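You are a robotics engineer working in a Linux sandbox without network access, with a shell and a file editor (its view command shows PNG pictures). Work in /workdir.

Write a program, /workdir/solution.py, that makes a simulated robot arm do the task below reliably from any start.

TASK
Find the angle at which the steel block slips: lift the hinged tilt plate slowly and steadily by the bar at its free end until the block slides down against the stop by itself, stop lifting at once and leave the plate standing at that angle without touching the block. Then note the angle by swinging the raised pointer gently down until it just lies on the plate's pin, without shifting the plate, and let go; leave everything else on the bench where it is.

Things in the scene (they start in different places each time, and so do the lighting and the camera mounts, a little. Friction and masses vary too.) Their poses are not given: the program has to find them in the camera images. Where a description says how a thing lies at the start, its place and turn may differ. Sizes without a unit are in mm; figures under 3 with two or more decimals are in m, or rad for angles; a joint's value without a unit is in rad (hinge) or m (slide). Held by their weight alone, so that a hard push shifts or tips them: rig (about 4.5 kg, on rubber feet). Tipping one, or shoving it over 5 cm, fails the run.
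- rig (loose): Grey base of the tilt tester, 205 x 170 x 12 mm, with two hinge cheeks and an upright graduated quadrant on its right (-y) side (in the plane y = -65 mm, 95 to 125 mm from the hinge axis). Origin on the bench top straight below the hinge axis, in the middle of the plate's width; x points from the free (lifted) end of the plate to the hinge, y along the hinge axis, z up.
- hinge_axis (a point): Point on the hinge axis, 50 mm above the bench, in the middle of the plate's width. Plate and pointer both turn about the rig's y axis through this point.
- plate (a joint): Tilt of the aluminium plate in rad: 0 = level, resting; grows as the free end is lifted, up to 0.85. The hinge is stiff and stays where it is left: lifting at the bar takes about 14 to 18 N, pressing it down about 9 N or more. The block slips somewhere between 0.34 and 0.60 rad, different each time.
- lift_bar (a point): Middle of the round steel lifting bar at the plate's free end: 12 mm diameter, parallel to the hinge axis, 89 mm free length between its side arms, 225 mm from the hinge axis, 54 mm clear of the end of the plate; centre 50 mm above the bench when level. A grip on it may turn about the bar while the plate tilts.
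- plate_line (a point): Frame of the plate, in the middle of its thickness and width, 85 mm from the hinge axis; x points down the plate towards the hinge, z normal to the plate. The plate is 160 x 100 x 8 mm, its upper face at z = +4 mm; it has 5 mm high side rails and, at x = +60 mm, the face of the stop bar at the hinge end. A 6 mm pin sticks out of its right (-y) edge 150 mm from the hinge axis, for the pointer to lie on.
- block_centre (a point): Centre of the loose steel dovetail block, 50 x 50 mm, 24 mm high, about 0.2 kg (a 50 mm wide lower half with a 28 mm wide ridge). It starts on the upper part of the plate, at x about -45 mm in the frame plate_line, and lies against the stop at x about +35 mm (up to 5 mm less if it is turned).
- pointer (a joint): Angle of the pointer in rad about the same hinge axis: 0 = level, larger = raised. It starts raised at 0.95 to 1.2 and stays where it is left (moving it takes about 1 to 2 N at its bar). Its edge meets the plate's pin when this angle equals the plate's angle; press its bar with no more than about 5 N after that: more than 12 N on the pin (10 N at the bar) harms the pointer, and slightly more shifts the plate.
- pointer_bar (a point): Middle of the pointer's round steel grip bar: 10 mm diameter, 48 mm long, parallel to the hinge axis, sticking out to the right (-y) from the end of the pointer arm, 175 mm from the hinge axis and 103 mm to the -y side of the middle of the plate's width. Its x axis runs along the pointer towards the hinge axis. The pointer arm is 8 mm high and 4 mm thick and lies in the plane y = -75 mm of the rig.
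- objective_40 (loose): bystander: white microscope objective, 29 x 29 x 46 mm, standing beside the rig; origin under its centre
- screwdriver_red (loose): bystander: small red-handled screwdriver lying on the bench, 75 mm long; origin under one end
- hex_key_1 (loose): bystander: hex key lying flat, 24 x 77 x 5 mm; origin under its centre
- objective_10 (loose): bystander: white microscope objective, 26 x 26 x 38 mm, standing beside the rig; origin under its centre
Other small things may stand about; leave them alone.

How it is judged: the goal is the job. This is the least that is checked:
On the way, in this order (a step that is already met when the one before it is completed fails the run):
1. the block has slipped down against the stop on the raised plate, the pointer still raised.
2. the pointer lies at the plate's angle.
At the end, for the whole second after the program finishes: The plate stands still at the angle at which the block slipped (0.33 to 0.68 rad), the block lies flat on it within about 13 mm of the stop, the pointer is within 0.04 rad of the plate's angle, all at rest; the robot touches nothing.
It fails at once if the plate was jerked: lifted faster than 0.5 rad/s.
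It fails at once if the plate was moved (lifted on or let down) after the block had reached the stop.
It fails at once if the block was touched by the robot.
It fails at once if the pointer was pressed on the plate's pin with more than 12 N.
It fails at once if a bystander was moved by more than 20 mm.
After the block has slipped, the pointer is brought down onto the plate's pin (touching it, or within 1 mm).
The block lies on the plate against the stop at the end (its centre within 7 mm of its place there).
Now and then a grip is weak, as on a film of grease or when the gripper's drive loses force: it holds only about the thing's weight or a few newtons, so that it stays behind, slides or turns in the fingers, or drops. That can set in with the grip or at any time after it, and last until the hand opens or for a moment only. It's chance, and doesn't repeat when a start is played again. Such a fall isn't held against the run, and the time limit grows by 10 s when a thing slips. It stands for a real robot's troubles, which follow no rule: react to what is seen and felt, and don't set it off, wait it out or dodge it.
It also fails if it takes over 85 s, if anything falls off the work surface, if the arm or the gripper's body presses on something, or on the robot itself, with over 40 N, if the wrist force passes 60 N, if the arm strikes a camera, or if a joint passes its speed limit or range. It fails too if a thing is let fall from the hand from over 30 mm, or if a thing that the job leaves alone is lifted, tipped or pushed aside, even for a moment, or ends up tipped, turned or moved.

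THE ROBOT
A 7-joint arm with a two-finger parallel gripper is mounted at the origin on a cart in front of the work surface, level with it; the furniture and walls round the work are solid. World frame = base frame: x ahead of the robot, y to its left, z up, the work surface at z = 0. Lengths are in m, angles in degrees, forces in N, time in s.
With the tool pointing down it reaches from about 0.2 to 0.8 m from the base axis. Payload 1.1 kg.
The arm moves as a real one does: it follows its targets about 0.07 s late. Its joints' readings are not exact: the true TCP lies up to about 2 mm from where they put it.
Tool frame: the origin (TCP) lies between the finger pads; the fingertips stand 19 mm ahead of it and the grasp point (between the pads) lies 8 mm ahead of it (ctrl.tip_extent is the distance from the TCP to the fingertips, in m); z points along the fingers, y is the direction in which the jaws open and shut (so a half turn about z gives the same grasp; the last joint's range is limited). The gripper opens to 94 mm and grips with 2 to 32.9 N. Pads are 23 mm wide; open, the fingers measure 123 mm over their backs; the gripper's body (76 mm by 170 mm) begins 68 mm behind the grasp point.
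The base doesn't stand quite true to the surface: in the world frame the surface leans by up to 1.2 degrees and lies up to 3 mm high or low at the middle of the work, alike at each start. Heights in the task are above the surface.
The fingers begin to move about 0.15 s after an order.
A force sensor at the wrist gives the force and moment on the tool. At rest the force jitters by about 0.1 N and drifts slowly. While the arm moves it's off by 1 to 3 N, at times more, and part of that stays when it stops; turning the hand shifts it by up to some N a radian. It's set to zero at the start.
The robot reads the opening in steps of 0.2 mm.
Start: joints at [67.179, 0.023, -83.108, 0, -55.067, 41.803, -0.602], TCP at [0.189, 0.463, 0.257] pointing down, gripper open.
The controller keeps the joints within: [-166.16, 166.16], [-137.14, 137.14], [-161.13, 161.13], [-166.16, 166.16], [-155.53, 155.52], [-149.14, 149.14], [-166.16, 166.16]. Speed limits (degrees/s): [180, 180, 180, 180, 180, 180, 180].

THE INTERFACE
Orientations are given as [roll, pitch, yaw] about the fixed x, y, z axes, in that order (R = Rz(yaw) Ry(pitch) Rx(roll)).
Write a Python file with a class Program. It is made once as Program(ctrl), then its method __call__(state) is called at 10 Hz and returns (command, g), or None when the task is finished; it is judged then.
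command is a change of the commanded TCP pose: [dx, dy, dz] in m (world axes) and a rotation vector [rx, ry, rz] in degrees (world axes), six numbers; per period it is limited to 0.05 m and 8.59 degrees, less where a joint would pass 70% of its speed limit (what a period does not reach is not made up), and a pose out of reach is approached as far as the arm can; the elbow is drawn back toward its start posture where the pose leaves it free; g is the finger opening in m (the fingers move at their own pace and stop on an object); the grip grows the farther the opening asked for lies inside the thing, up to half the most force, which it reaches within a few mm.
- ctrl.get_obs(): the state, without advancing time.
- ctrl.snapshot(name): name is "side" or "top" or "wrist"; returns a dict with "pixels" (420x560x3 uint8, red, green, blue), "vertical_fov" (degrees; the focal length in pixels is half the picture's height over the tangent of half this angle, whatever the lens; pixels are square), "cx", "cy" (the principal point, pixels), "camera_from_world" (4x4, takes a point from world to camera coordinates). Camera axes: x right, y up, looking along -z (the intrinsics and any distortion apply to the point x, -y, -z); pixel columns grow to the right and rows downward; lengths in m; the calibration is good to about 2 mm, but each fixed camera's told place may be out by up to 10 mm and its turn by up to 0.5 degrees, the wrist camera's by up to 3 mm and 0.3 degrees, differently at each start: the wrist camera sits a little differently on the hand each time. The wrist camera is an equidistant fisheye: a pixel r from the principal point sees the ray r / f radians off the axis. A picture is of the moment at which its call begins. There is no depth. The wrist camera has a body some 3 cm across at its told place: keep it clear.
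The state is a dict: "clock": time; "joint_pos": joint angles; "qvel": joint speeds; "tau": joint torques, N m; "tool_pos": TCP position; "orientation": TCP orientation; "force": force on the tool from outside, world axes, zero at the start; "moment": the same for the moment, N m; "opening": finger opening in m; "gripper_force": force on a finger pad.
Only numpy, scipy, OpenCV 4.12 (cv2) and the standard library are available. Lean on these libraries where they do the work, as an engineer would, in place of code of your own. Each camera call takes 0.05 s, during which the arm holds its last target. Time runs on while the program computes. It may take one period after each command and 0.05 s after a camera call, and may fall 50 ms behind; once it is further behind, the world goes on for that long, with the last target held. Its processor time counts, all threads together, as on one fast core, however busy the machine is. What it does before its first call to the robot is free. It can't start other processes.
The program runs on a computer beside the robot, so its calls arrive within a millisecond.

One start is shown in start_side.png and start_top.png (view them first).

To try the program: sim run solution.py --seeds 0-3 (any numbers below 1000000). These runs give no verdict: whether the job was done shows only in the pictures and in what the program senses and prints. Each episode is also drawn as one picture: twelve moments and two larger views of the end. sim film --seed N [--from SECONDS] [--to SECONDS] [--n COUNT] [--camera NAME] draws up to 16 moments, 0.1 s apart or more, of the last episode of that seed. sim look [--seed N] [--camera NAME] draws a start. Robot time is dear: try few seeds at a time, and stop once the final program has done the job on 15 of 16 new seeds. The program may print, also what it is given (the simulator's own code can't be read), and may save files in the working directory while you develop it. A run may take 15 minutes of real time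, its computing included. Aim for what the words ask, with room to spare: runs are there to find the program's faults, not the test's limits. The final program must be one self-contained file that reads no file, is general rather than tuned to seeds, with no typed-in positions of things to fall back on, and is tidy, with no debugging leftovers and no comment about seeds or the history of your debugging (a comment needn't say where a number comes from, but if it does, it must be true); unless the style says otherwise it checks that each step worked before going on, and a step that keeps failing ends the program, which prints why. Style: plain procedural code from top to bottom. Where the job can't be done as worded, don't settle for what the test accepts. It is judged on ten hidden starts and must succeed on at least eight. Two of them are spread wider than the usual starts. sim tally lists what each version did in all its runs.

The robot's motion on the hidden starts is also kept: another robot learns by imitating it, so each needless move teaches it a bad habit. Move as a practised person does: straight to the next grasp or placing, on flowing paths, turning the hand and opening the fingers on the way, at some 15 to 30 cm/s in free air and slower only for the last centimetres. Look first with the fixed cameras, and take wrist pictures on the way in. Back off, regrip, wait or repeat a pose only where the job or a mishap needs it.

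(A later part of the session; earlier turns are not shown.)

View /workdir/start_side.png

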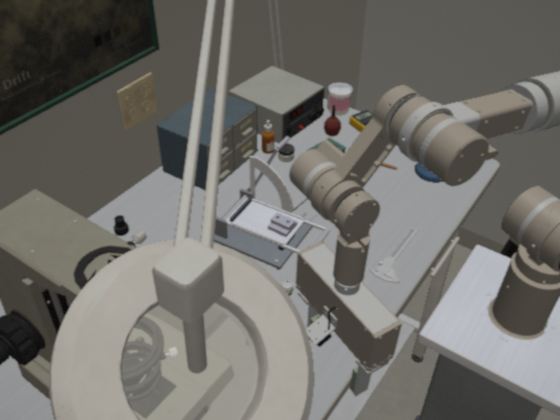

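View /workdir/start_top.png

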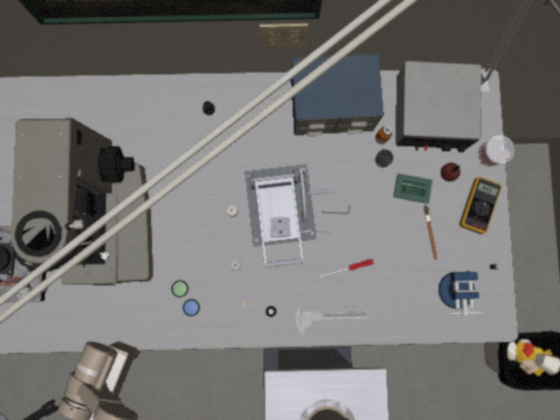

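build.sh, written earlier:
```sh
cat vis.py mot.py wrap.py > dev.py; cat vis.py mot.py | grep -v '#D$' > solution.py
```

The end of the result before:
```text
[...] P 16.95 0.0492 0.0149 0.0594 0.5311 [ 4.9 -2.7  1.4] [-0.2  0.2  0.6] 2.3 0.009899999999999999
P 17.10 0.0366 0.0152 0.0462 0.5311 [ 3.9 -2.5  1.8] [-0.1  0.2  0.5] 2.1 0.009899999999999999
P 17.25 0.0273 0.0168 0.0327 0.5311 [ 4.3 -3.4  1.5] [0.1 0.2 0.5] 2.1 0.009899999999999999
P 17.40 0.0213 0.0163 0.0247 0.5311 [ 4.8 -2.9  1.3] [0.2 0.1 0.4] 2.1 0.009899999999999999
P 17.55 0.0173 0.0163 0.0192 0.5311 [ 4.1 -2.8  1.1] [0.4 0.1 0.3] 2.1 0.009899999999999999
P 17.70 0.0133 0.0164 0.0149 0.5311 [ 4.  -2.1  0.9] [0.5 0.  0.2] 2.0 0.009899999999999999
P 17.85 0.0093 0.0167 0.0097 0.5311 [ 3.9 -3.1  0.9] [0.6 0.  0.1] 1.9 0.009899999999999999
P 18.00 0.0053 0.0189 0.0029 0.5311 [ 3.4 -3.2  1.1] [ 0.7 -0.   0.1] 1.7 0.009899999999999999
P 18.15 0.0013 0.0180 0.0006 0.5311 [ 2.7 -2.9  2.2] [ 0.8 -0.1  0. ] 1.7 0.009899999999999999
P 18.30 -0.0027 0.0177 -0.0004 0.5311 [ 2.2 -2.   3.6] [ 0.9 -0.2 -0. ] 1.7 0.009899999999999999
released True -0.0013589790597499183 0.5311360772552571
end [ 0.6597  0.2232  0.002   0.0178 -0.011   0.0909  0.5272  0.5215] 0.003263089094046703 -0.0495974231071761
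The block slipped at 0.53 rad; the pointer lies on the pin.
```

```bash
cd /workdir; sh build.sh; cat solution.py; awk 'length>110' solution.py; python3 -m pyflakes solution.py 2>&1 | head
```

View /workdir/pics/film_12_8.png

```text
"""Tilt tester: lift the plate until the block slips, then lay the pointer on the plate's pin.

The top camera finds the rig and the wrist camera refines its pose on the way in. While lifting,
the hand turns with the plate and watches the block. The pointer is lowered by sight and stopped
by feel. Lengths are in m and angles in rad unless stated.
"""
from itertools import combinations

import cv2
import numpy as np
from scipy import ndimage
from scipy.optimize import least_squares
from scipy.spatial.transform import Rotation

cv2.setNumThreads(1)

# ---------------------------------------------------------------- the rig's shape
HINGE = np.array([0.0, 0.0, 0.050])
LIFT_BAR = np.array([-0.225, 0.0, 0.0])         # plate frame, origin on the hinge axis
POINTER_BAR = np.array([-0.175, -0.103, 0.0])   # pointer frame, origin on the hinge axis
BLOCK_AT_STOP = -0.050                          # x of the block's centre, plate frame
BLOCK_TOP = 0.028                               # z of the top of its ridge
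HOLE_PITCH = 0.028                              # the two dark holes in the block's ridge
RAISED_ANGLES = np.arange(0.90, 1.25, 0.005)    # where the pointer may be at the start
GAP_BIAS = -0.009                               # pointer less plate angle, as seen when on the pin

# The rig's state is one vector: its pose on the bench and its two hinge angles. Its parts are
# named BASE, PLATE and POINTER.
X, Y, Z, ROLL, PITCH, YAW, PLATE, POINTER = range(8)
BASE = None

# Outlines of rounded boxes, in mm: part, low corner, high corner, rounding, the axis that the
# outline runs along, the sides used, and contrast (+1 lighter than around it, -1 darker,
# 0 steel: either, but mostly with a dark rim).
OUTLINES = [
    (BASE, (-160, -95, -50), (-30, 75, -38), 2, 0, (-1, 1), -1),     # base, long sides
    (BASE, (-170, -42, -50), (35, 70, -38), 2, 1, (-1, 1), -1),      # base, ends
    (PLATE, (-160, -49.3, 3), (-35, 49.3, 9), 1.5, 0, (-1, 1), 1),        # plate with its rails
    (PLATE, (-160, -46.5, 4), (-35, -46, 7.5), 0, 0, (-1, 1), -1),    # inner face of the right rail
    (PLATE, (-165, -42, 3), (-100, 42, 4), 0, 1, (-1,), 1),          # plate, free end
    (PLATE, (-25, -38, 4), (-17, 38, 14), 0, 1, (-1, 1), -1),        # stop
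    (PLATE, (-215, 44.6, 0), (-172, 49.6, 4), 1.5, 0, (-1, 1), 1),    # side arms
    (PLATE, (-215, -49.6, 0), (-172, -44.6, 4), 1.5, 0, (-1, 1), 1),
    (PLATE, (-231, -44, -6), (-219, 44, 6), 6, 1, (-1, 1), 0),       # lift bar
    (POINTER, (-180, -125, -5), (-170, -81, 5), 5, 1, (-1, 1), 0),   # pointer bar
    (POINTER, (-170, -77, -4), (-128, -73, 4), 0, 0, (-1, 1), 0),    # pointer arm
]

# Where the hand itself fills the wrist picture (openings up to OPEN), with a margin.
HAND_MASK = cv2.fillPoly(np.zeros((420, 560), np.uint8), [np.array(
    [(0, 330), (118, 330), (118, 241), (332, 241), (385, 340), (450, 335), (560, 335),
     (560, 420), (0, 420)])], 1)


def part_frame(rig, part):
    """Rotation and origin, in the world, of a part of the rig; the origin is on the hinge axis."""
    turn = Rotation.from_euler("xyz", rig[ROLL:YAW + 1]).as_matrix()
    origin = rig[:3] + turn @ HINGE
    if part is not BASE:
        c, s = np.cos(rig[part]), np.sin(rig[part])
        turn = turn @ np.array([[c, 0, s], [0, 1, 0], [-s, 0, c]])
    return turn, origin


def to_world(rig, part, points):
    turn, origin = part_frame(rig, part)
    return points @ turn.T + origin


def with_angle(rig, part, angle):
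    rig = rig.copy()
    rig[part] = angle
    return rig


# ---------------------------------------------------------------- seeing
def take_picture(ctrl, name):
    view = dict(ctrl.snapshot(name))
    view["fisheye"] = name == "wrist"
    view["focal"] = len(view["pixels"]) / 2 / np.tan(np.radians(view["vertical_fov"]) / 2)
    view["place"] = np.linalg.inv(view["camera_from_world"])[:3, 3]
    view["log"] = cv2.GaussianBlur(np.log(view["pixels"].astype(np.float32) + 20), (0, 0), 0.7)
    return view


def project(view, points):
    pose = view["camera_from_world"]
    p = (points @ pose[:3, :3].T + pose[:3, 3]) * (1, -1, -1)
    if view["fisheye"]:
        r = np.hypot(p[..., 0], p[..., 1]) + 1e-12
        scale = np.arctan2(r, p[..., 2]) / r
    else:
        scale = 1 / p[..., 2]
    return p[..., :2] * (view["focal"] * scale)[..., None] + (view["cx"] - 0.5, view["cy"] - 0.5)


def sample(view, pixels):
    """Log colours at a 2-D array of pixel places; NaN outside the picture and on the hand."""
    pixels = pixels.astype(np.float32)
    colours = cv2.remap(view["log"], pixels, None, cv2.INTER_LINEAR, borderValue=(np.nan,) * 3)
    if view["fisheye"]:
        colours[cv2.remap(HAND_MASK, pixels, None, cv2.INTER_NEAREST) > 0] = np.nan
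    return colours


def outline_points(view, rig, part):
    """Points on a part's outlines as this view sees them: part-frame points, outward picture
    normals and contrasts."""
    turn, origin = part_frame(rig, part)
    eye = (view["place"] - origin) @ turn
    points, alongs, outwards, contrasts = [], [], [], []
    for owner, low, high, rounding, axis, sides, contrast in OUTLINES:
        if owner != part:
            continue
        low, high, rounding = np.array(low) / 1e3, np.array(high) / 1e3, rounding / 1e3
        along, across = np.eye(3)[axis], np.eye(3)[1 - axis]
        half, centre = (high - low) / 2, (high + low) / 2
        sight = (eye - centre) / np.linalg.norm(eye - centre)
        width = 2 * half @ np.abs(np.cross(along, sight))
        if width * view["focal"] / np.linalg.norm(eye - centre) < 2.5:      # too thin to resolve
            continue
        spacing = min(0.006, 0.02 * np.linalg.norm(eye - centre))
        steps = np.linspace(-half[axis], half[axis], int(2 * half[axis] / spacing) + 2)
        for side in sides:
            rim = centre + side * across * (half - rounding)
            outward = np.cross(along, eye - rim)
            outward *= side * np.sign(outward @ across) / np.linalg.norm(outward)
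            rim = centre + np.sign(outward) * (half - rounding) * (1 - along) + rounding * outward
            points.append(rim + steps[:, None] * along)
            alongs += [along] * len(steps)
            outwards += [outward] * len(steps)
            contrasts += [contrast] * len(steps)
    points = np.vstack(points)
    here, ahead, beside = (project(view, (points + 1e-3 * np.array(d)) @ turn.T + origin)
                           for d in (0, alongs, outwards))
    normals = (ahead - here)[:, ::-1] * (1, -1)
    normals *= (np.sign(np.sum(normals * (beside - here), 1)) / np.linalg.norm(normals, axis=1))[:, None]
    return points, normals, np.array(contrasts)


def edge_strength(view, pixels, normals, contrasts):
    """How well the picture at pixels (points x trials x 2) shows each expected edge."""
    step = normals[:, None]
    change = sample(view, pixels - step) - sample(view, pixels + step)
    lighter = change.mean(2)
    rim_weight = 0.6 if view["fisheye"] else 0.0        # only the wrist camera resolves the dark rim
    steel = np.sqrt(np.mean(change ** 2, 2)) - rim_weight * lighter
    return np.where(contrasts[:, None] == 0, steel, lighter * contrasts[:, None])


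def match_scores(view, rigs, parts):
    """How well the outlines of each of a list of similar rig states fit the picture."""
    score = np.zeros(len(rigs))
    for part in parts:
        points, normals, contrasts = outline_points(view, rigs[len(rigs) // 2], part)
        pixels = project(view, np.stack([to_world(rig, part, points) for rig in rigs], 1))
        score += np.nansum(np.clip(edge_strength(view, pixels, normals, contrasts), -0.1, 0.15), 0)
    return score


def find_edges(view, rig, parts, reach):
    """Look for each outline point up to reach pixels across its outline."""
    found = []
    offsets = np.arange(-reach, reach + 0.1, 0.25)
    for part in parts:
        points, normals, contrasts = outline_points(view, rig, part)
        pixels = project(view, to_world(rig, part, points))[:, None] + offsets[:, None] * normals[:, None]
        strength = edge_strength(view, pixels, normals, contrasts)
        seen = ~np.isnan(strength).any(1)
        strength = np.nan_to_num(strength)
        peak = np.zeros_like(strength)
        inner = strength[:, 1:-1]
        peak[:, 1:-1] = inner * ((inner >= strength[:, :-2]) & (inner >= strength[:, 2:]))
        best = np.argmax(peak * np.exp(-0.7 * (offsets / reach) ** 2), 1)
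        rows = np.arange(len(points))
        good = seen & (peak[rows, best] > 0.025)
        found.append((view, part, points[good], normals[good], pixels[rows, best][good]))
    return found


def edge_errors(rig, edges):
    return np.concatenate([np.sum((project(view, to_world(rig, part, points)) - pixels) * normals, 1)
                           for view, part, points, normals, pixels in edges])


def fit_rig(view, start, parts, prior, spread, earlier=(), reaches=(5, 3, 2)):
    """Fit the rig's state to the edges in view and to earlier ones. spread is the doubt about each
    entry of prior (0: known). Returns the state, this view's edges and how many of them agree."""
    rig, spread = start.copy(), np.array(spread)
    free = spread > 0

    def residuals(scaled):
        rig[free] = prior[free] + scaled * spread[free]
        errors = edge_errors(rig, edges + list(earlier)) / 0.7
        return np.r_[0.5 * np.sign(errors) * np.sqrt(np.log1p(errors ** 2)), scaled]

    for reach in reaches:
        edges = find_edges(view, rig, parts, reach)
        fit = least_squares(residuals, (rig - prior)[free] / spread[free], max_nfev=6, ftol=1e-3)
        residuals(fit.x)
    return rig, edges, int(np.sum(np.abs(edge_errors(rig, edges)) < 1))


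def find_rig(view):
    """Find the rig in the top picture: a light plate with a black stop on a darker base. Returns
    its state and the correlation with that pattern."""
    cell = 0.004
    xs, ys = np.arange(0.15, 1.0, cell), np.arange(-0.55, 0.55, cell)
    grid = np.stack(np.meshgrid(xs, ys, [HINGE[2]], indexing="ij"), -1)[:, :, 0]
    bench = np.nan_to_num(sample(view, project(view, grid)).mean(2), nan=4.0)
    pattern = np.zeros((280, 280), np.float32)      # 1 mm cells about the rig's point (-0.09, 0)
    for x0, x1, y0, y1, shade in [(-163, 42, -95, 75, -0.25), (-165, -5, -50, 50, 0.25),
                                  (-25, -16, -43, 43, -0.8), (-155, -105, -25, 25, 0.0)]:
        pattern[230 + x0:230 + x1, 140 + y0:140 + y1] = shade
    best_score, rig = -1.0, np.zeros(8)
    for yaw in np.arange(-60, 61, 4.0):
        turned = cv2.warpAffine(pattern, cv2.getRotationMatrix2D((139.5, 139.5), yaw, 1), (280, 280))
        scores = cv2.matchTemplate(bench, cv2.resize(turned, (70, 70), interpolation=cv2.INTER_AREA),
                                   cv2.TM_CCOEFF_NORMED)
        _, score, _, (col, row) = cv2.minMaxLoc(scores)
        if score > best_score:
            best_score, rig[YAW] = score, np.radians(yaw)
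            rig[X] = xs[row] + 34.5 * cell + 0.09 * np.cos(rig[YAW])
            rig[Y] = ys[col] + 34.5 * cell + 0.09 * np.sin(rig[YAW])
    return rig, best_score


def with_best_shift(view, rig):
    """The rig's state moved across the bench, by up to 3 cm, to where it fits the picture best."""
    shifts = np.arange(-0.03, 0.031, 0.0025)
    rigs = [rig + (dx, dy, 0, 0, 0, 0, 0, 0) for dx in shifts for dy in shifts]
    return rigs[np.argmax(match_scores(view, rigs, (BASE, PLATE)))]


def pointer_scores(view, rig):
    """How well each of the angles that the raised pointer may have fits the picture."""
    return match_scores(view, [with_angle(rig, POINTER, angle) for angle in RAISED_ANGLES], (POINTER,))


def find_block(view, rig):
    """The block's x on the plate, from the two holes in its ridge; None if they are not seen."""
    xs, ys = np.arange(-0.175, -0.015, 0.001), np.arange(-0.04, 0.0405, 0.001)
    grid = np.stack(np.meshgrid(xs, ys, [BLOCK_TOP], indexing="ij"), -1)[:, :, 0]
    top = sample(view, project(view, to_world(rig, PLATE, grid))).mean(2)
    top = cv2.GaussianBlur(np.nan_to_num(top, nan=0.0), (0, 0), 1.2)
    ring = cv2.circle(np.zeros((13, 13), np.uint8), (6, 6), 6, 1)
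    hole = cv2.erode(top, ring) - top               # darker than all of a ring around it
    count, labels = cv2.connectedComponents((hole > 0.1).astype(np.uint8))
    spots = range(1, count)
    places = np.array(ndimage.center_of_mass(hole, labels, spots)) * 0.001
    weights = ndimage.sum_labels(hole, labels, spots)
    pairs = [(min(weights[i], weights[j]), (places[i, 0] + places[j, 0]) / 2)
             for i, j in combinations(range(count - 1), 2)
             if abs(np.linalg.norm(places[i] - places[j]) - HOLE_PITCH) < 0.004
             and abs(places[i, 1] - places[j, 1]) < HOLE_PITCH / 2]
    return xs[0] + max(pairs)[1] if pairs else None


def measure_angle(view, rig, part):
    """The rig's state as a close wrist picture shows it; part may be 0.07 rad from where rig has it."""
    changes = np.arange(-0.07, 0.071, 0.004)
    rigs = [with_angle(rig, part, rig[part] + change) for change in changes]
    start = rigs[np.argmax(match_scores(view, rigs, (part,)) * (1 - 2 * np.abs(changes)))]
    if part == PLATE:
        parts, spread = (PLATE,), (0.001, 0.001, 0.0005, 0, 0, 0.003, 0.02, 0)
    else:
        parts, spread = (BASE, PLATE, POINTER), (0.002, 0.002, 0.002, 0, 0, 0.003, 0.01, 0.03)
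    return fit_rig(view, start, parts, start, spread)[0]


def measure_gap(ctrl, rig):
    """The angle left between pointer and pin, from a wrist picture. Updates rig[POINTER]."""
    seen = measure_angle(take_picture(ctrl, "wrist"), rig, POINTER)
    rig[POINTER] = rig[PLATE] + seen[POINTER] - seen[PLATE]
    return seen[POINTER] - seen[PLATE] - GAP_BIAS


# ---------------------------------------------------------------- moving
PERIOD = 0.1
PICTURE_PERIOD = 0.15       # a period with one camera call in it
OPEN = 0.040
GRIP_DEPTH = 0.006          # how far ahead of the TCP a bar is held
LEAN = 0.3                  # between hand and plate normal; keeps the stop in the wrist picture
HAND_DOWN = Rotation.from_euler("xyz", (180, 0, -90), degrees=True)   # jaws along x, camera on +y
UP = np.array([0.0, 0.0, 1.0])
MAX_GRIPS = 6
MIN_EDGES = 80              # edge points that must agree for a fit to be believed


class Failure(Exception):
    """A step did not work; the text says why."""


def steer(hand, position, turn):
    """The command that takes the commanded pose, kept in hand, to position and turn."""
    command = np.r_[position - hand["position"], (turn * hand["turn"].inv()).as_rotvec(degrees=True)]
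    hand["position"], hand["turn"] = position, turn
    return command, hand["opening"]


def hold(hand):
    return np.zeros(6), hand["opening"]


def turn_towards(start, end, share):
    return Rotation.from_rotvec(share * (end * start.inv()).as_rotvec()) * start


def grip_pose(rig, part):
    """TCP position and turn for holding the bar of the plate or of the pointer."""
    tilt = Rotation.from_rotvec((0, rig[PLATE] - LEAN if part == PLATE else 0, 0))
    turn = Rotation.from_matrix(part_frame(rig, BASE)[0]) * tilt * HAND_DOWN
    bar = to_world(rig, part, LIFT_BAR if part == PLATE else POINTER_BAR)
    return bar - turn.apply((0, 0, GRIP_DEPTH)), turn


def held_angle(state, rig):
    """The angle about the hinge axis of a bar that is held at the usual depth in the fingers."""
    turn, origin = part_frame(rig, BASE)
    fingers = Rotation.from_euler("xyz", state["orientation"], degrees=True).apply((0, 0, GRIP_DEPTH))
    x, _, z = (state["tool_pos"] + fingers - origin) @ turn
    return np.arctan2(z, -x)


def curve_step(corners, progress, speed):
    """One period along a cubic Bezier curve, slowing towards its end. Returns the new position,
    progress (0 to 1) and speed, and the length that is left."""
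    u = np.linspace(progress, 1, 100)[:, None]
    points = np.hstack([(1 - u) ** 3, 3 * u * (1 - u) ** 2, 3 * u ** 2 * (1 - u), u ** 3]) @ np.array(corners)
    lengths = np.r_[0, np.cumsum(np.linalg.norm(np.diff(points, axis=0), axis=1))]
    speed = min(speed + 0.07, 0.28, 0.025 + 2.4 * lengths[-1])
    step = speed * PERIOD
    position = np.array([np.interp(step, lengths, axis) for axis in points.T])
    return position, np.interp(step, lengths, u[:, 0]), speed, max(lengths[-1] - step, 0.0)


def sweep_to_bar(ctrl, hand, rig, part, leave=0.0, arrive=0.0):
    """Sweep to a bar, setting out along leave and coming in along the fingers from arrive away.
    Yields each command with the length left; rig may be improved in place meanwhile."""
    start, start_turn = hand["position"], hand["turn"]
    goal, goal_turn = grip_pose(rig, part)
    progress = speed = 0.0
    while progress < 1:
        if np.linalg.norm(ctrl.get_obs()["force"]) > 30:
            raise Failure("the hand ran into something on its way to a bar")
        position, turn = grip_pose(rig, part)
        follow = max(0.4, progress ** 6)
        goal, goal_turn = goal + follow * (position - goal), turn_towards(goal_turn, turn, follow)
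        corners = start, start + leave, goal - goal_turn.apply((0, 0, arrive)), goal
        position, progress, speed, left = curve_step(corners, progress, speed)
        share = 0.5 - 0.5 * np.cos(np.pi * min(progress / 0.85, 1))
        yield steer(hand, position, turn_towards(start_turn, goal_turn, share)), left


def give_way(force):
    """A small step that eases the part of a sideways force beyond 2 N."""
    return np.clip(7e-5 * (force - np.clip(force, -2.0, 2.0)), -0.001, 0.001)


def close_on_bar(ctrl, hand, diameter, opening):
    """Close on a bar. Returns the force reading of the free hand, or None if no bar is held."""
    hand["opening"] = opening
    yield hold(hand)
    free_force = ctrl.get_obs()["force"]
    for _ in range(12):
        yield hold(hand)
        state = ctrl.get_obs()
        if abs(state["opening"] - diameter) < 0.0015 and state["gripper_force"] > 1:
            return free_force
    return None


def let_go(ctrl, hand):
    hand["opening"] = OPEN
    for _ in range(15):
        yield hold(hand)
        if ctrl.get_obs()["opening"] > 0.018:
            return
    raise Failure("the fingers do not open")


# ---------------------------------------------------------------- the job
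def at_stop(block):
    return block is not None and block > BLOCK_AT_STOP - 0.011


def approach_plate(ctrl, hand, rig):
    """Go to the lift bar, refining rig from wrist pictures on the way in."""
    rough, edges = rig.copy(), []
    across = (grip_pose(rig, PLATE)[0] - hand["position"]) * (0.45, 0.45, 0)
    for command, left in sweep_to_bar(ctrl, hand, rig, PLATE, across, 0.22):
        yield command
        if 0.04 < left < 0.17:
            view = take_picture(ctrl, "wrist")
            start = rig if edges else with_best_shift(view, rig)
            fitted, found, agree = fit_rig(view, start, (BASE, PLATE), rough,
                                           (0.02, 0.02, 0.006, 0.01, 0.01, 0.05, 0, 0), edges)
            if agree > MIN_EDGES:
                rig[:] = fitted
                edges += found
        elif left <= 0.04 and not edges:
            raise Failure("the wrist camera does not find the rig")


def lift_plate(ctrl, hand, rig, free_force):
    """Lift the gripped plate until the block slides. True once the block is at the stop, False if
    the bar slips in the fingers. Keeps rig[PLATE] up to date."""
    angle = rig[PLATE]
    offset = (hand["position"] - grip_pose(rig, PLATE)[0]) @ part_frame(rig, PLATE)[0]
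    lead = first_lead = held_angle(ctrl.get_obs(), rig) - angle     # of the hand over the plate
    track, unseen, slack, rate = [], 0, 0, 0.0
    while angle < 0.8:
        state = ctrl.get_obs()
        view = take_picture(ctrl, "wrist")
        hand_angle = held_angle(state, rig)
        seen = measure_angle(view, with_angle(rig, PLATE, hand_angle - lead), PLATE)
        rig[PLATE], lead = seen[PLATE], hand_angle - seen[PLATE]
        force = (state["force"] - free_force) @ part_frame(rig, PLATE)[0]
        block = find_block(view, seen)
        if at_stop(block):
            return True

        if block is None:
            unseen += 1
            if unseen > 15:
                raise Failure("the block cannot be seen on the plate")
        else:
            unseen = 0
            track.append(block)
        sliding = len(track) > 3 and track[-1] - np.median(track[-6:-2]) > 0.0018
        slack = slack + 1 if rate > 0 and force[2] > -6 else 0
        if not sliding and (lead - first_lead > 0.02 or slack > 6 or state["opening"] < 0.010):
            return False

        if sliding or unseen > 1:
            rate = -0.04 if force[2] < -9 else 0.0      # take the strain off, so that the plate stands
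        else:
            rate = min(max(rate, 0) + 0.04, np.interp(angle, (0.24, 0.32), (0.10, 0.05)))
        angle += rate * PICTURE_PERIOD
        offset[:2] += give_way(force[:2])
        moved = with_angle(rig, PLATE, angle)
        position, turn = grip_pose(moved, PLATE)
        yield steer(hand, position + part_frame(moved, PLATE)[0] @ offset, turn)
    raise Failure("the block does not slip")


def tilt_until_block_slips(ctrl, hand, rig):
    """Grip the lift bar and lift; grip again where the plate stands if the bar slips away."""
    for _ in range(MAX_GRIPS):
        free_force = yield from close_on_bar(ctrl, hand, 0.012, 0.0)
        done = free_force is not None and (yield from lift_plate(ctrl, hand, rig, free_force))
        yield from let_go(ctrl, hand)
        if done:
            return
        print("The lift bar slipped; gripping it again.")
        view = take_picture(ctrl, "wrist")
        seen = measure_angle(view, rig, PLATE)
        rig[PLATE] = seen[PLATE]
        if at_stop(find_block(view, seen)):
            return
        for command, _ in sweep_to_bar(ctrl, hand, rig, PLATE):
            yield command
    raise Failure("the lift bar cannot be held")


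def approach_pointer(ctrl, hand, rig, scores):
    """Go from the lift bar to the pointer's bar, measuring both angles on the way in. scores holds
    the evidence so far for each of RAISED_ANGLES."""
    rough, blocks = rig.copy(), []
    for command, left in sweep_to_bar(ctrl, hand, rig, POINTER, hand["turn"].apply((0, 0, -0.09)), 0.12):
        yield command
        if 0.03 < left < 0.10:
            view = take_picture(ctrl, "wrist")
            seen, _, agree = fit_rig(view, rig, (BASE, PLATE), rough,
                                     (0.002, 0.002, 0.002, 0, 0, 0.003, 0.02, 0))
            if agree > MIN_EDGES:
                scores = scores + pointer_scores(view, seen)
                seen[POINTER] = RAISED_ANGLES[np.argmax(scores)]
                rig[:] = fit_rig(view, seen, (POINTER,), seen, (0, 0, 0, 0, 0, 0, 0, 0.02))[0]
                blocks.append(find_block(view, seen))
        elif left <= 0.03 and not any(map(at_stop, blocks)):
            raise Failure("the wrist camera does not show the plate with the block at its stop")


def lower_pointer(ctrl, hand, rig, free_force):
    """Swing the gripped pointer down. True once the pin is felt. Keeps rig[POINTER] up to date."""
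    angle = rig[POINTER]
    offset = hand["position"] - grip_pose(rig, POINTER)[0]
    lead = held_angle(ctrl.get_obs(), rig) - angle                  # of the hand over the pointer
    rate, drags, pressing = 0.0, [], False
    while angle > rig[PLATE] - 0.08:
        state = ctrl.get_obs()
        rig[POINTER] = held_angle(state, rig) - lead
        frame = part_frame(rig, POINTER)[0]
        force = (state["force"] - free_force) @ frame
        gap = min(angle, rig[POINTER]) - rig[PLATE]
        if gap < 0.05 or drags:
            gap = measure_gap(ctrl, rig)
            lead = held_angle(state, rig) - rig[POINTER]
            drags.append(force[2])
        was_pressing, pressing = pressing, gap < 0.025 and force[2] > np.median(drags) + 1.5
        if pressing and (was_pressing or gap < 0.004):
            return True
        if force[2] > 7:
            return gap < 0.025

        rate = min(rate + 0.1, 0.6, 0.04 + 2.5 * max(gap - 0.025, 0))
        angle -= rate * PERIOD
        offset += frame[:, :2] @ give_way(force[:2])
        position, turn = grip_pose(with_angle(rig, POINTER, angle), POINTER)
        yield steer(hand, position + offset, turn)
    return False


def lay_pointer_on_pin(ctrl, hand, rig):
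    """Grip the pointer lightly, lower it and let go; grip again if it has stayed behind."""
    for _ in range(MAX_GRIPS):
        free_force = yield from close_on_bar(ctrl, hand, 0.010, 0.0096)
        felt = free_force is not None and (yield from lower_pointer(ctrl, hand, rig, free_force))
        yield from let_go(ctrl, hand)
        gap = measure_gap(ctrl, rig)
        if gap < (0.012 if felt else 0.003):
            return
        print("The pointer is not on the pin; gripping it again.")
        for command, _ in sweep_to_bar(ctrl, hand, rig, POINTER):
            yield command
    raise Failure("the pointer does not come down on the pin")


def job(ctrl):
    state = ctrl.get_obs()
    hand = {"position": np.array(state["tool_pos"]), "opening": OPEN,
            "turn": Rotation.from_euler("xyz", state["orientation"], degrees=True)}

    top = take_picture(ctrl, "top")
    rig, likeness = find_rig(top)
    if likeness < 0.5:
        raise Failure("the top camera does not find the rig")
    rig = fit_rig(top, rig, (BASE, PLATE), rig, (0.02, 0.02, 0, 0, 0, 0.1, 0, 0), reaches=(3, 2))[0]
    scores = pointer_scores(top, rig)
    rig[POINTER] = RAISED_ANGLES[np.argmax(scores)]

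    yield from approach_plate(ctrl, hand, rig)
    yield from tilt_until_block_slips(ctrl, hand, rig)
    yield from approach_pointer(ctrl, hand, rig, scores)
    yield from lay_pointer_on_pin(ctrl, hand, rig)

    for rise in (0.005, 0.011, 0.015, 0.012, 0.006, 0.001):
        yield steer(hand, hand["position"] + rise * UP, hand["turn"])
    view = take_picture(ctrl, "wrist")
    seen = measure_angle(view, rig, POINTER)
    if abs(seen[PLATE] - rig[PLATE]) > 0.025 or abs(seen[POINTER] - seen[PLATE]) > 0.03:
        raise Failure("the plate or the pointer has not stayed where it was left")
    print(f"The block slipped at {seen[PLATE]:.2f} rad; the pointer lies on the pin.")


class Program:
    def __init__(self, ctrl):
        self.steps = job(ctrl)

    def __call__(self, state):
        try:
            return next(self.steps, None)
        except Failure as failure:
            print(f"Stopped: {failure}.")
            return None
```

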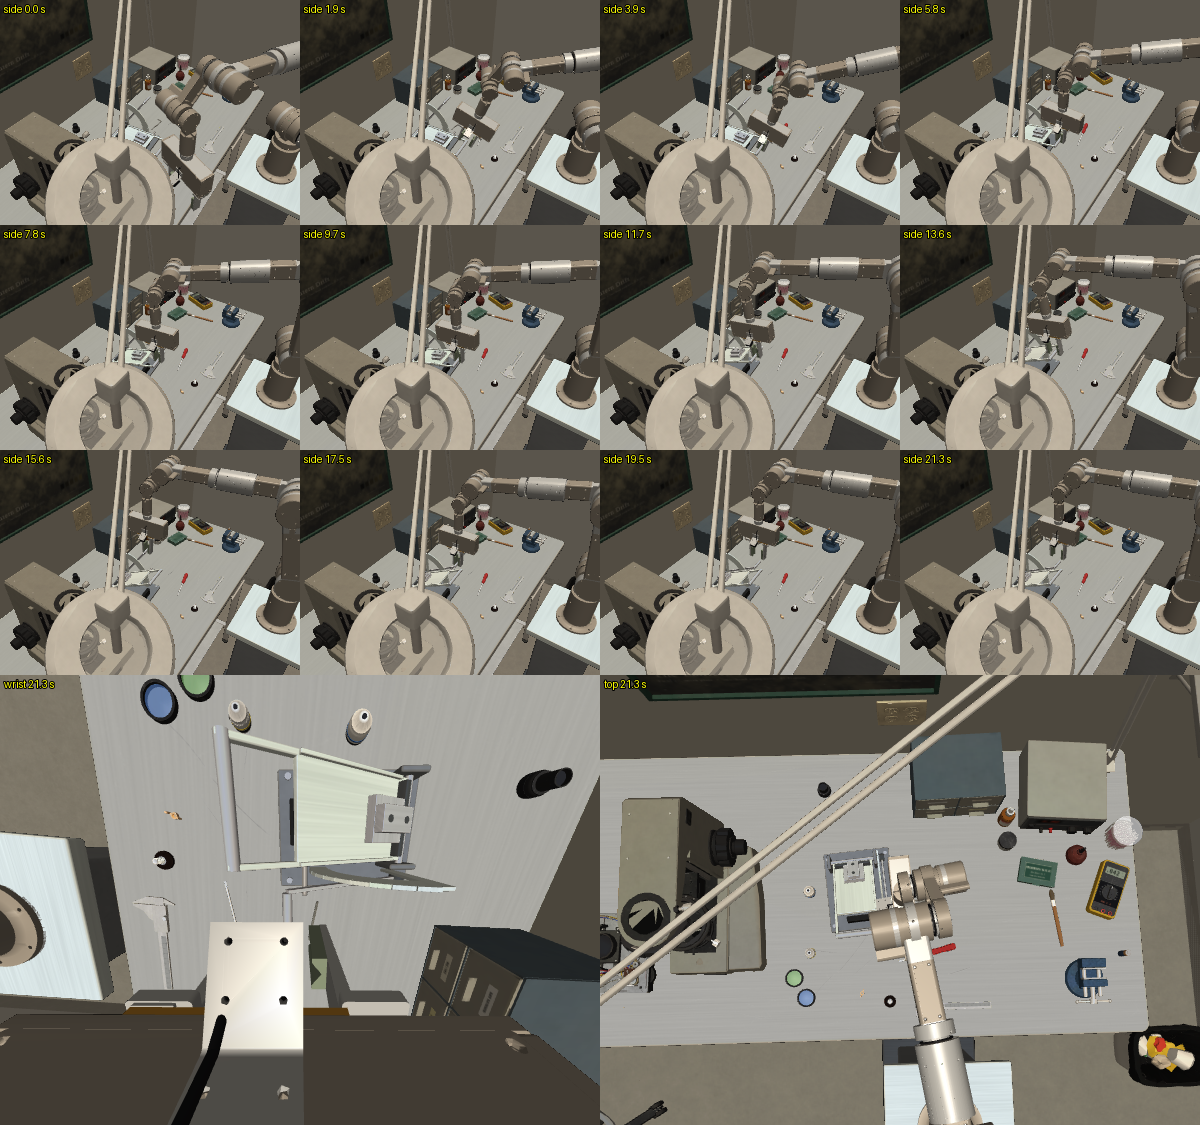

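```bash
cd /workdir; python3 - <<'E'
import re
s=open('mot.py').read()
s=s.replace("min(max(rate, 0) + 0.04, np.interp(angle, (0.24, 0.32), (0.10, 0.05)))","min(max(rate, 0) + 0.04, LIFT_RATE)")
s=s.replace("HAND_DOWN =","LIFT_RATE = 0.06            # rad/s\nHAND_DOWN =",1)
s=s.replace("""    points = np.hstack([(1 - u) ** 3, 3 * u * (1 - u) ** 2, 3 * u ** 2 * (1 - u), u ** 3]) @ np.array(corners)
""","""    weights = np.hstack([(1 - u) ** 3, 3 * u * (1 - u) ** 2, 3 * u ** 2 * (1 - u), u ** 3])
    points = weights @ np.array(corners)
""")
s=s.replace("        was_pressing, pressing = pressing, gap <","        was_pressing = pressing\n        pressing = gap <")
open('mot.py','w').write(s)
s=open('vis.py').read()
s=re.sub(r"(?m)^(    \((?:BASE|PLATE|POINTER), .*\),) +#",lambda m:m.group(1).ljust(71)+"#",s)
s=s.replace("        residuals(fit.x)\n","        rig[free] = prior[free] + fit.x * spread[free]\n")
open('vis.py','w').write(s)
E
sh build.sh; grep -c '#D' solution.py; sim run solution.py --seeds 200-207
```

```text
0
seed 200: ran (20.95 s)
  peaks (forces smoothed over 0.04 s; joint_speed as a share of its limit): {'wrist_N': 16.71, 'joint_speed': 0.18}
  printed:
    The block slipped at 0.61 rad; the pointer lies on the pin.
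seed 201: ran (22.85 s)
  peaks (forces smoothed over 0.04 s; joint_speed as a share of its limit): {'wrist_N': 18.04, 'joint_speed': 0.29}
  printed:
    The block slipped at 0.63 rad; the pointer lies on the pin.
seed 202: ran (20.6 s)
  peaks (forces smoothed over 0.04 s; joint_speed as a share of its limit): {'wrist_N': 18.23, 'joint_speed': 0.33}
  printed:
    The block slipped at 0.50 rad; the pointer lies on the pin.
seed 203: ran (19.75 s)
  peaks (forces smoothed over 0.04 s; joint_speed as a share of its limit): {'wrist_N': 17.12, 'joint_speed': 0.19}
  printed:
    The block slipped at 0.50 rad; the pointer lies on the pin.
seed 204: ran (20.75 s)
  peaks (forces smoothed over 0.04 s; joint_speed as a share of its limit): {'wrist_N': 17.73, 'joint_speed': 0.19}
  printed:
    The block slipped at 0.53 rad; the pointer lies on the pin.
seed 205: ran (32.7 s)
  peaks (forces smoothed over 0.04 s; joint_speed as a share of its limit): {'wrist_N': 18.51, 'joint_speed': 0.19}
  printed:
    The pointer is not on the pin; gripping it again.
    The pointer is not on the pin; gripping it again.
    The pointer is not on the pin; gripping it again.
    The pointer is not on the pin; gripping it again.
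    The pointer is not on the pin; gripping it again.
    The pointer is not on the pin; gripping it again.
    Stopped: the pointer does not come down on the pin.
seed 206: ran (22.25 s)
  peaks (forces smoothed over 0.04 s; joint_speed as a share of its limit): {'wrist_N': 17.34, 'joint_speed': 0.22}
  printed:
    The block slipped at 0.65 rad; the pointer lies on the pin.
seed 207: ran (22.8 s)
  peaks (forces smoothed over 0.04 s; joint_speed as a share of its limit): {'wrist_N': 19.04, 'joint_speed': 0.31}
  printed:
    The block slipped at 0.65 rad; the pointer lies on the pin.
seed 200 drawn, picture: /workdir/pics/film_20_200.png
seed 201 drawn, picture: /workdir/pics/film_20_201.png
seed 202 drawn, picture: /workdir/pics/film_20_202.png
seed 203 drawn, picture: /workdir/pics/film_20_203.png
seed 204 drawn, picture: /workdir/pics/film_20_204.png
seed 205 drawn, picture: /workdir/pics/film_20_205.png
seed 206 drawn, picture: /workdir/pics/film_20_206.png
seed 207 drawn, picture: /workdir/pics/film_20_207.png
8 run
```

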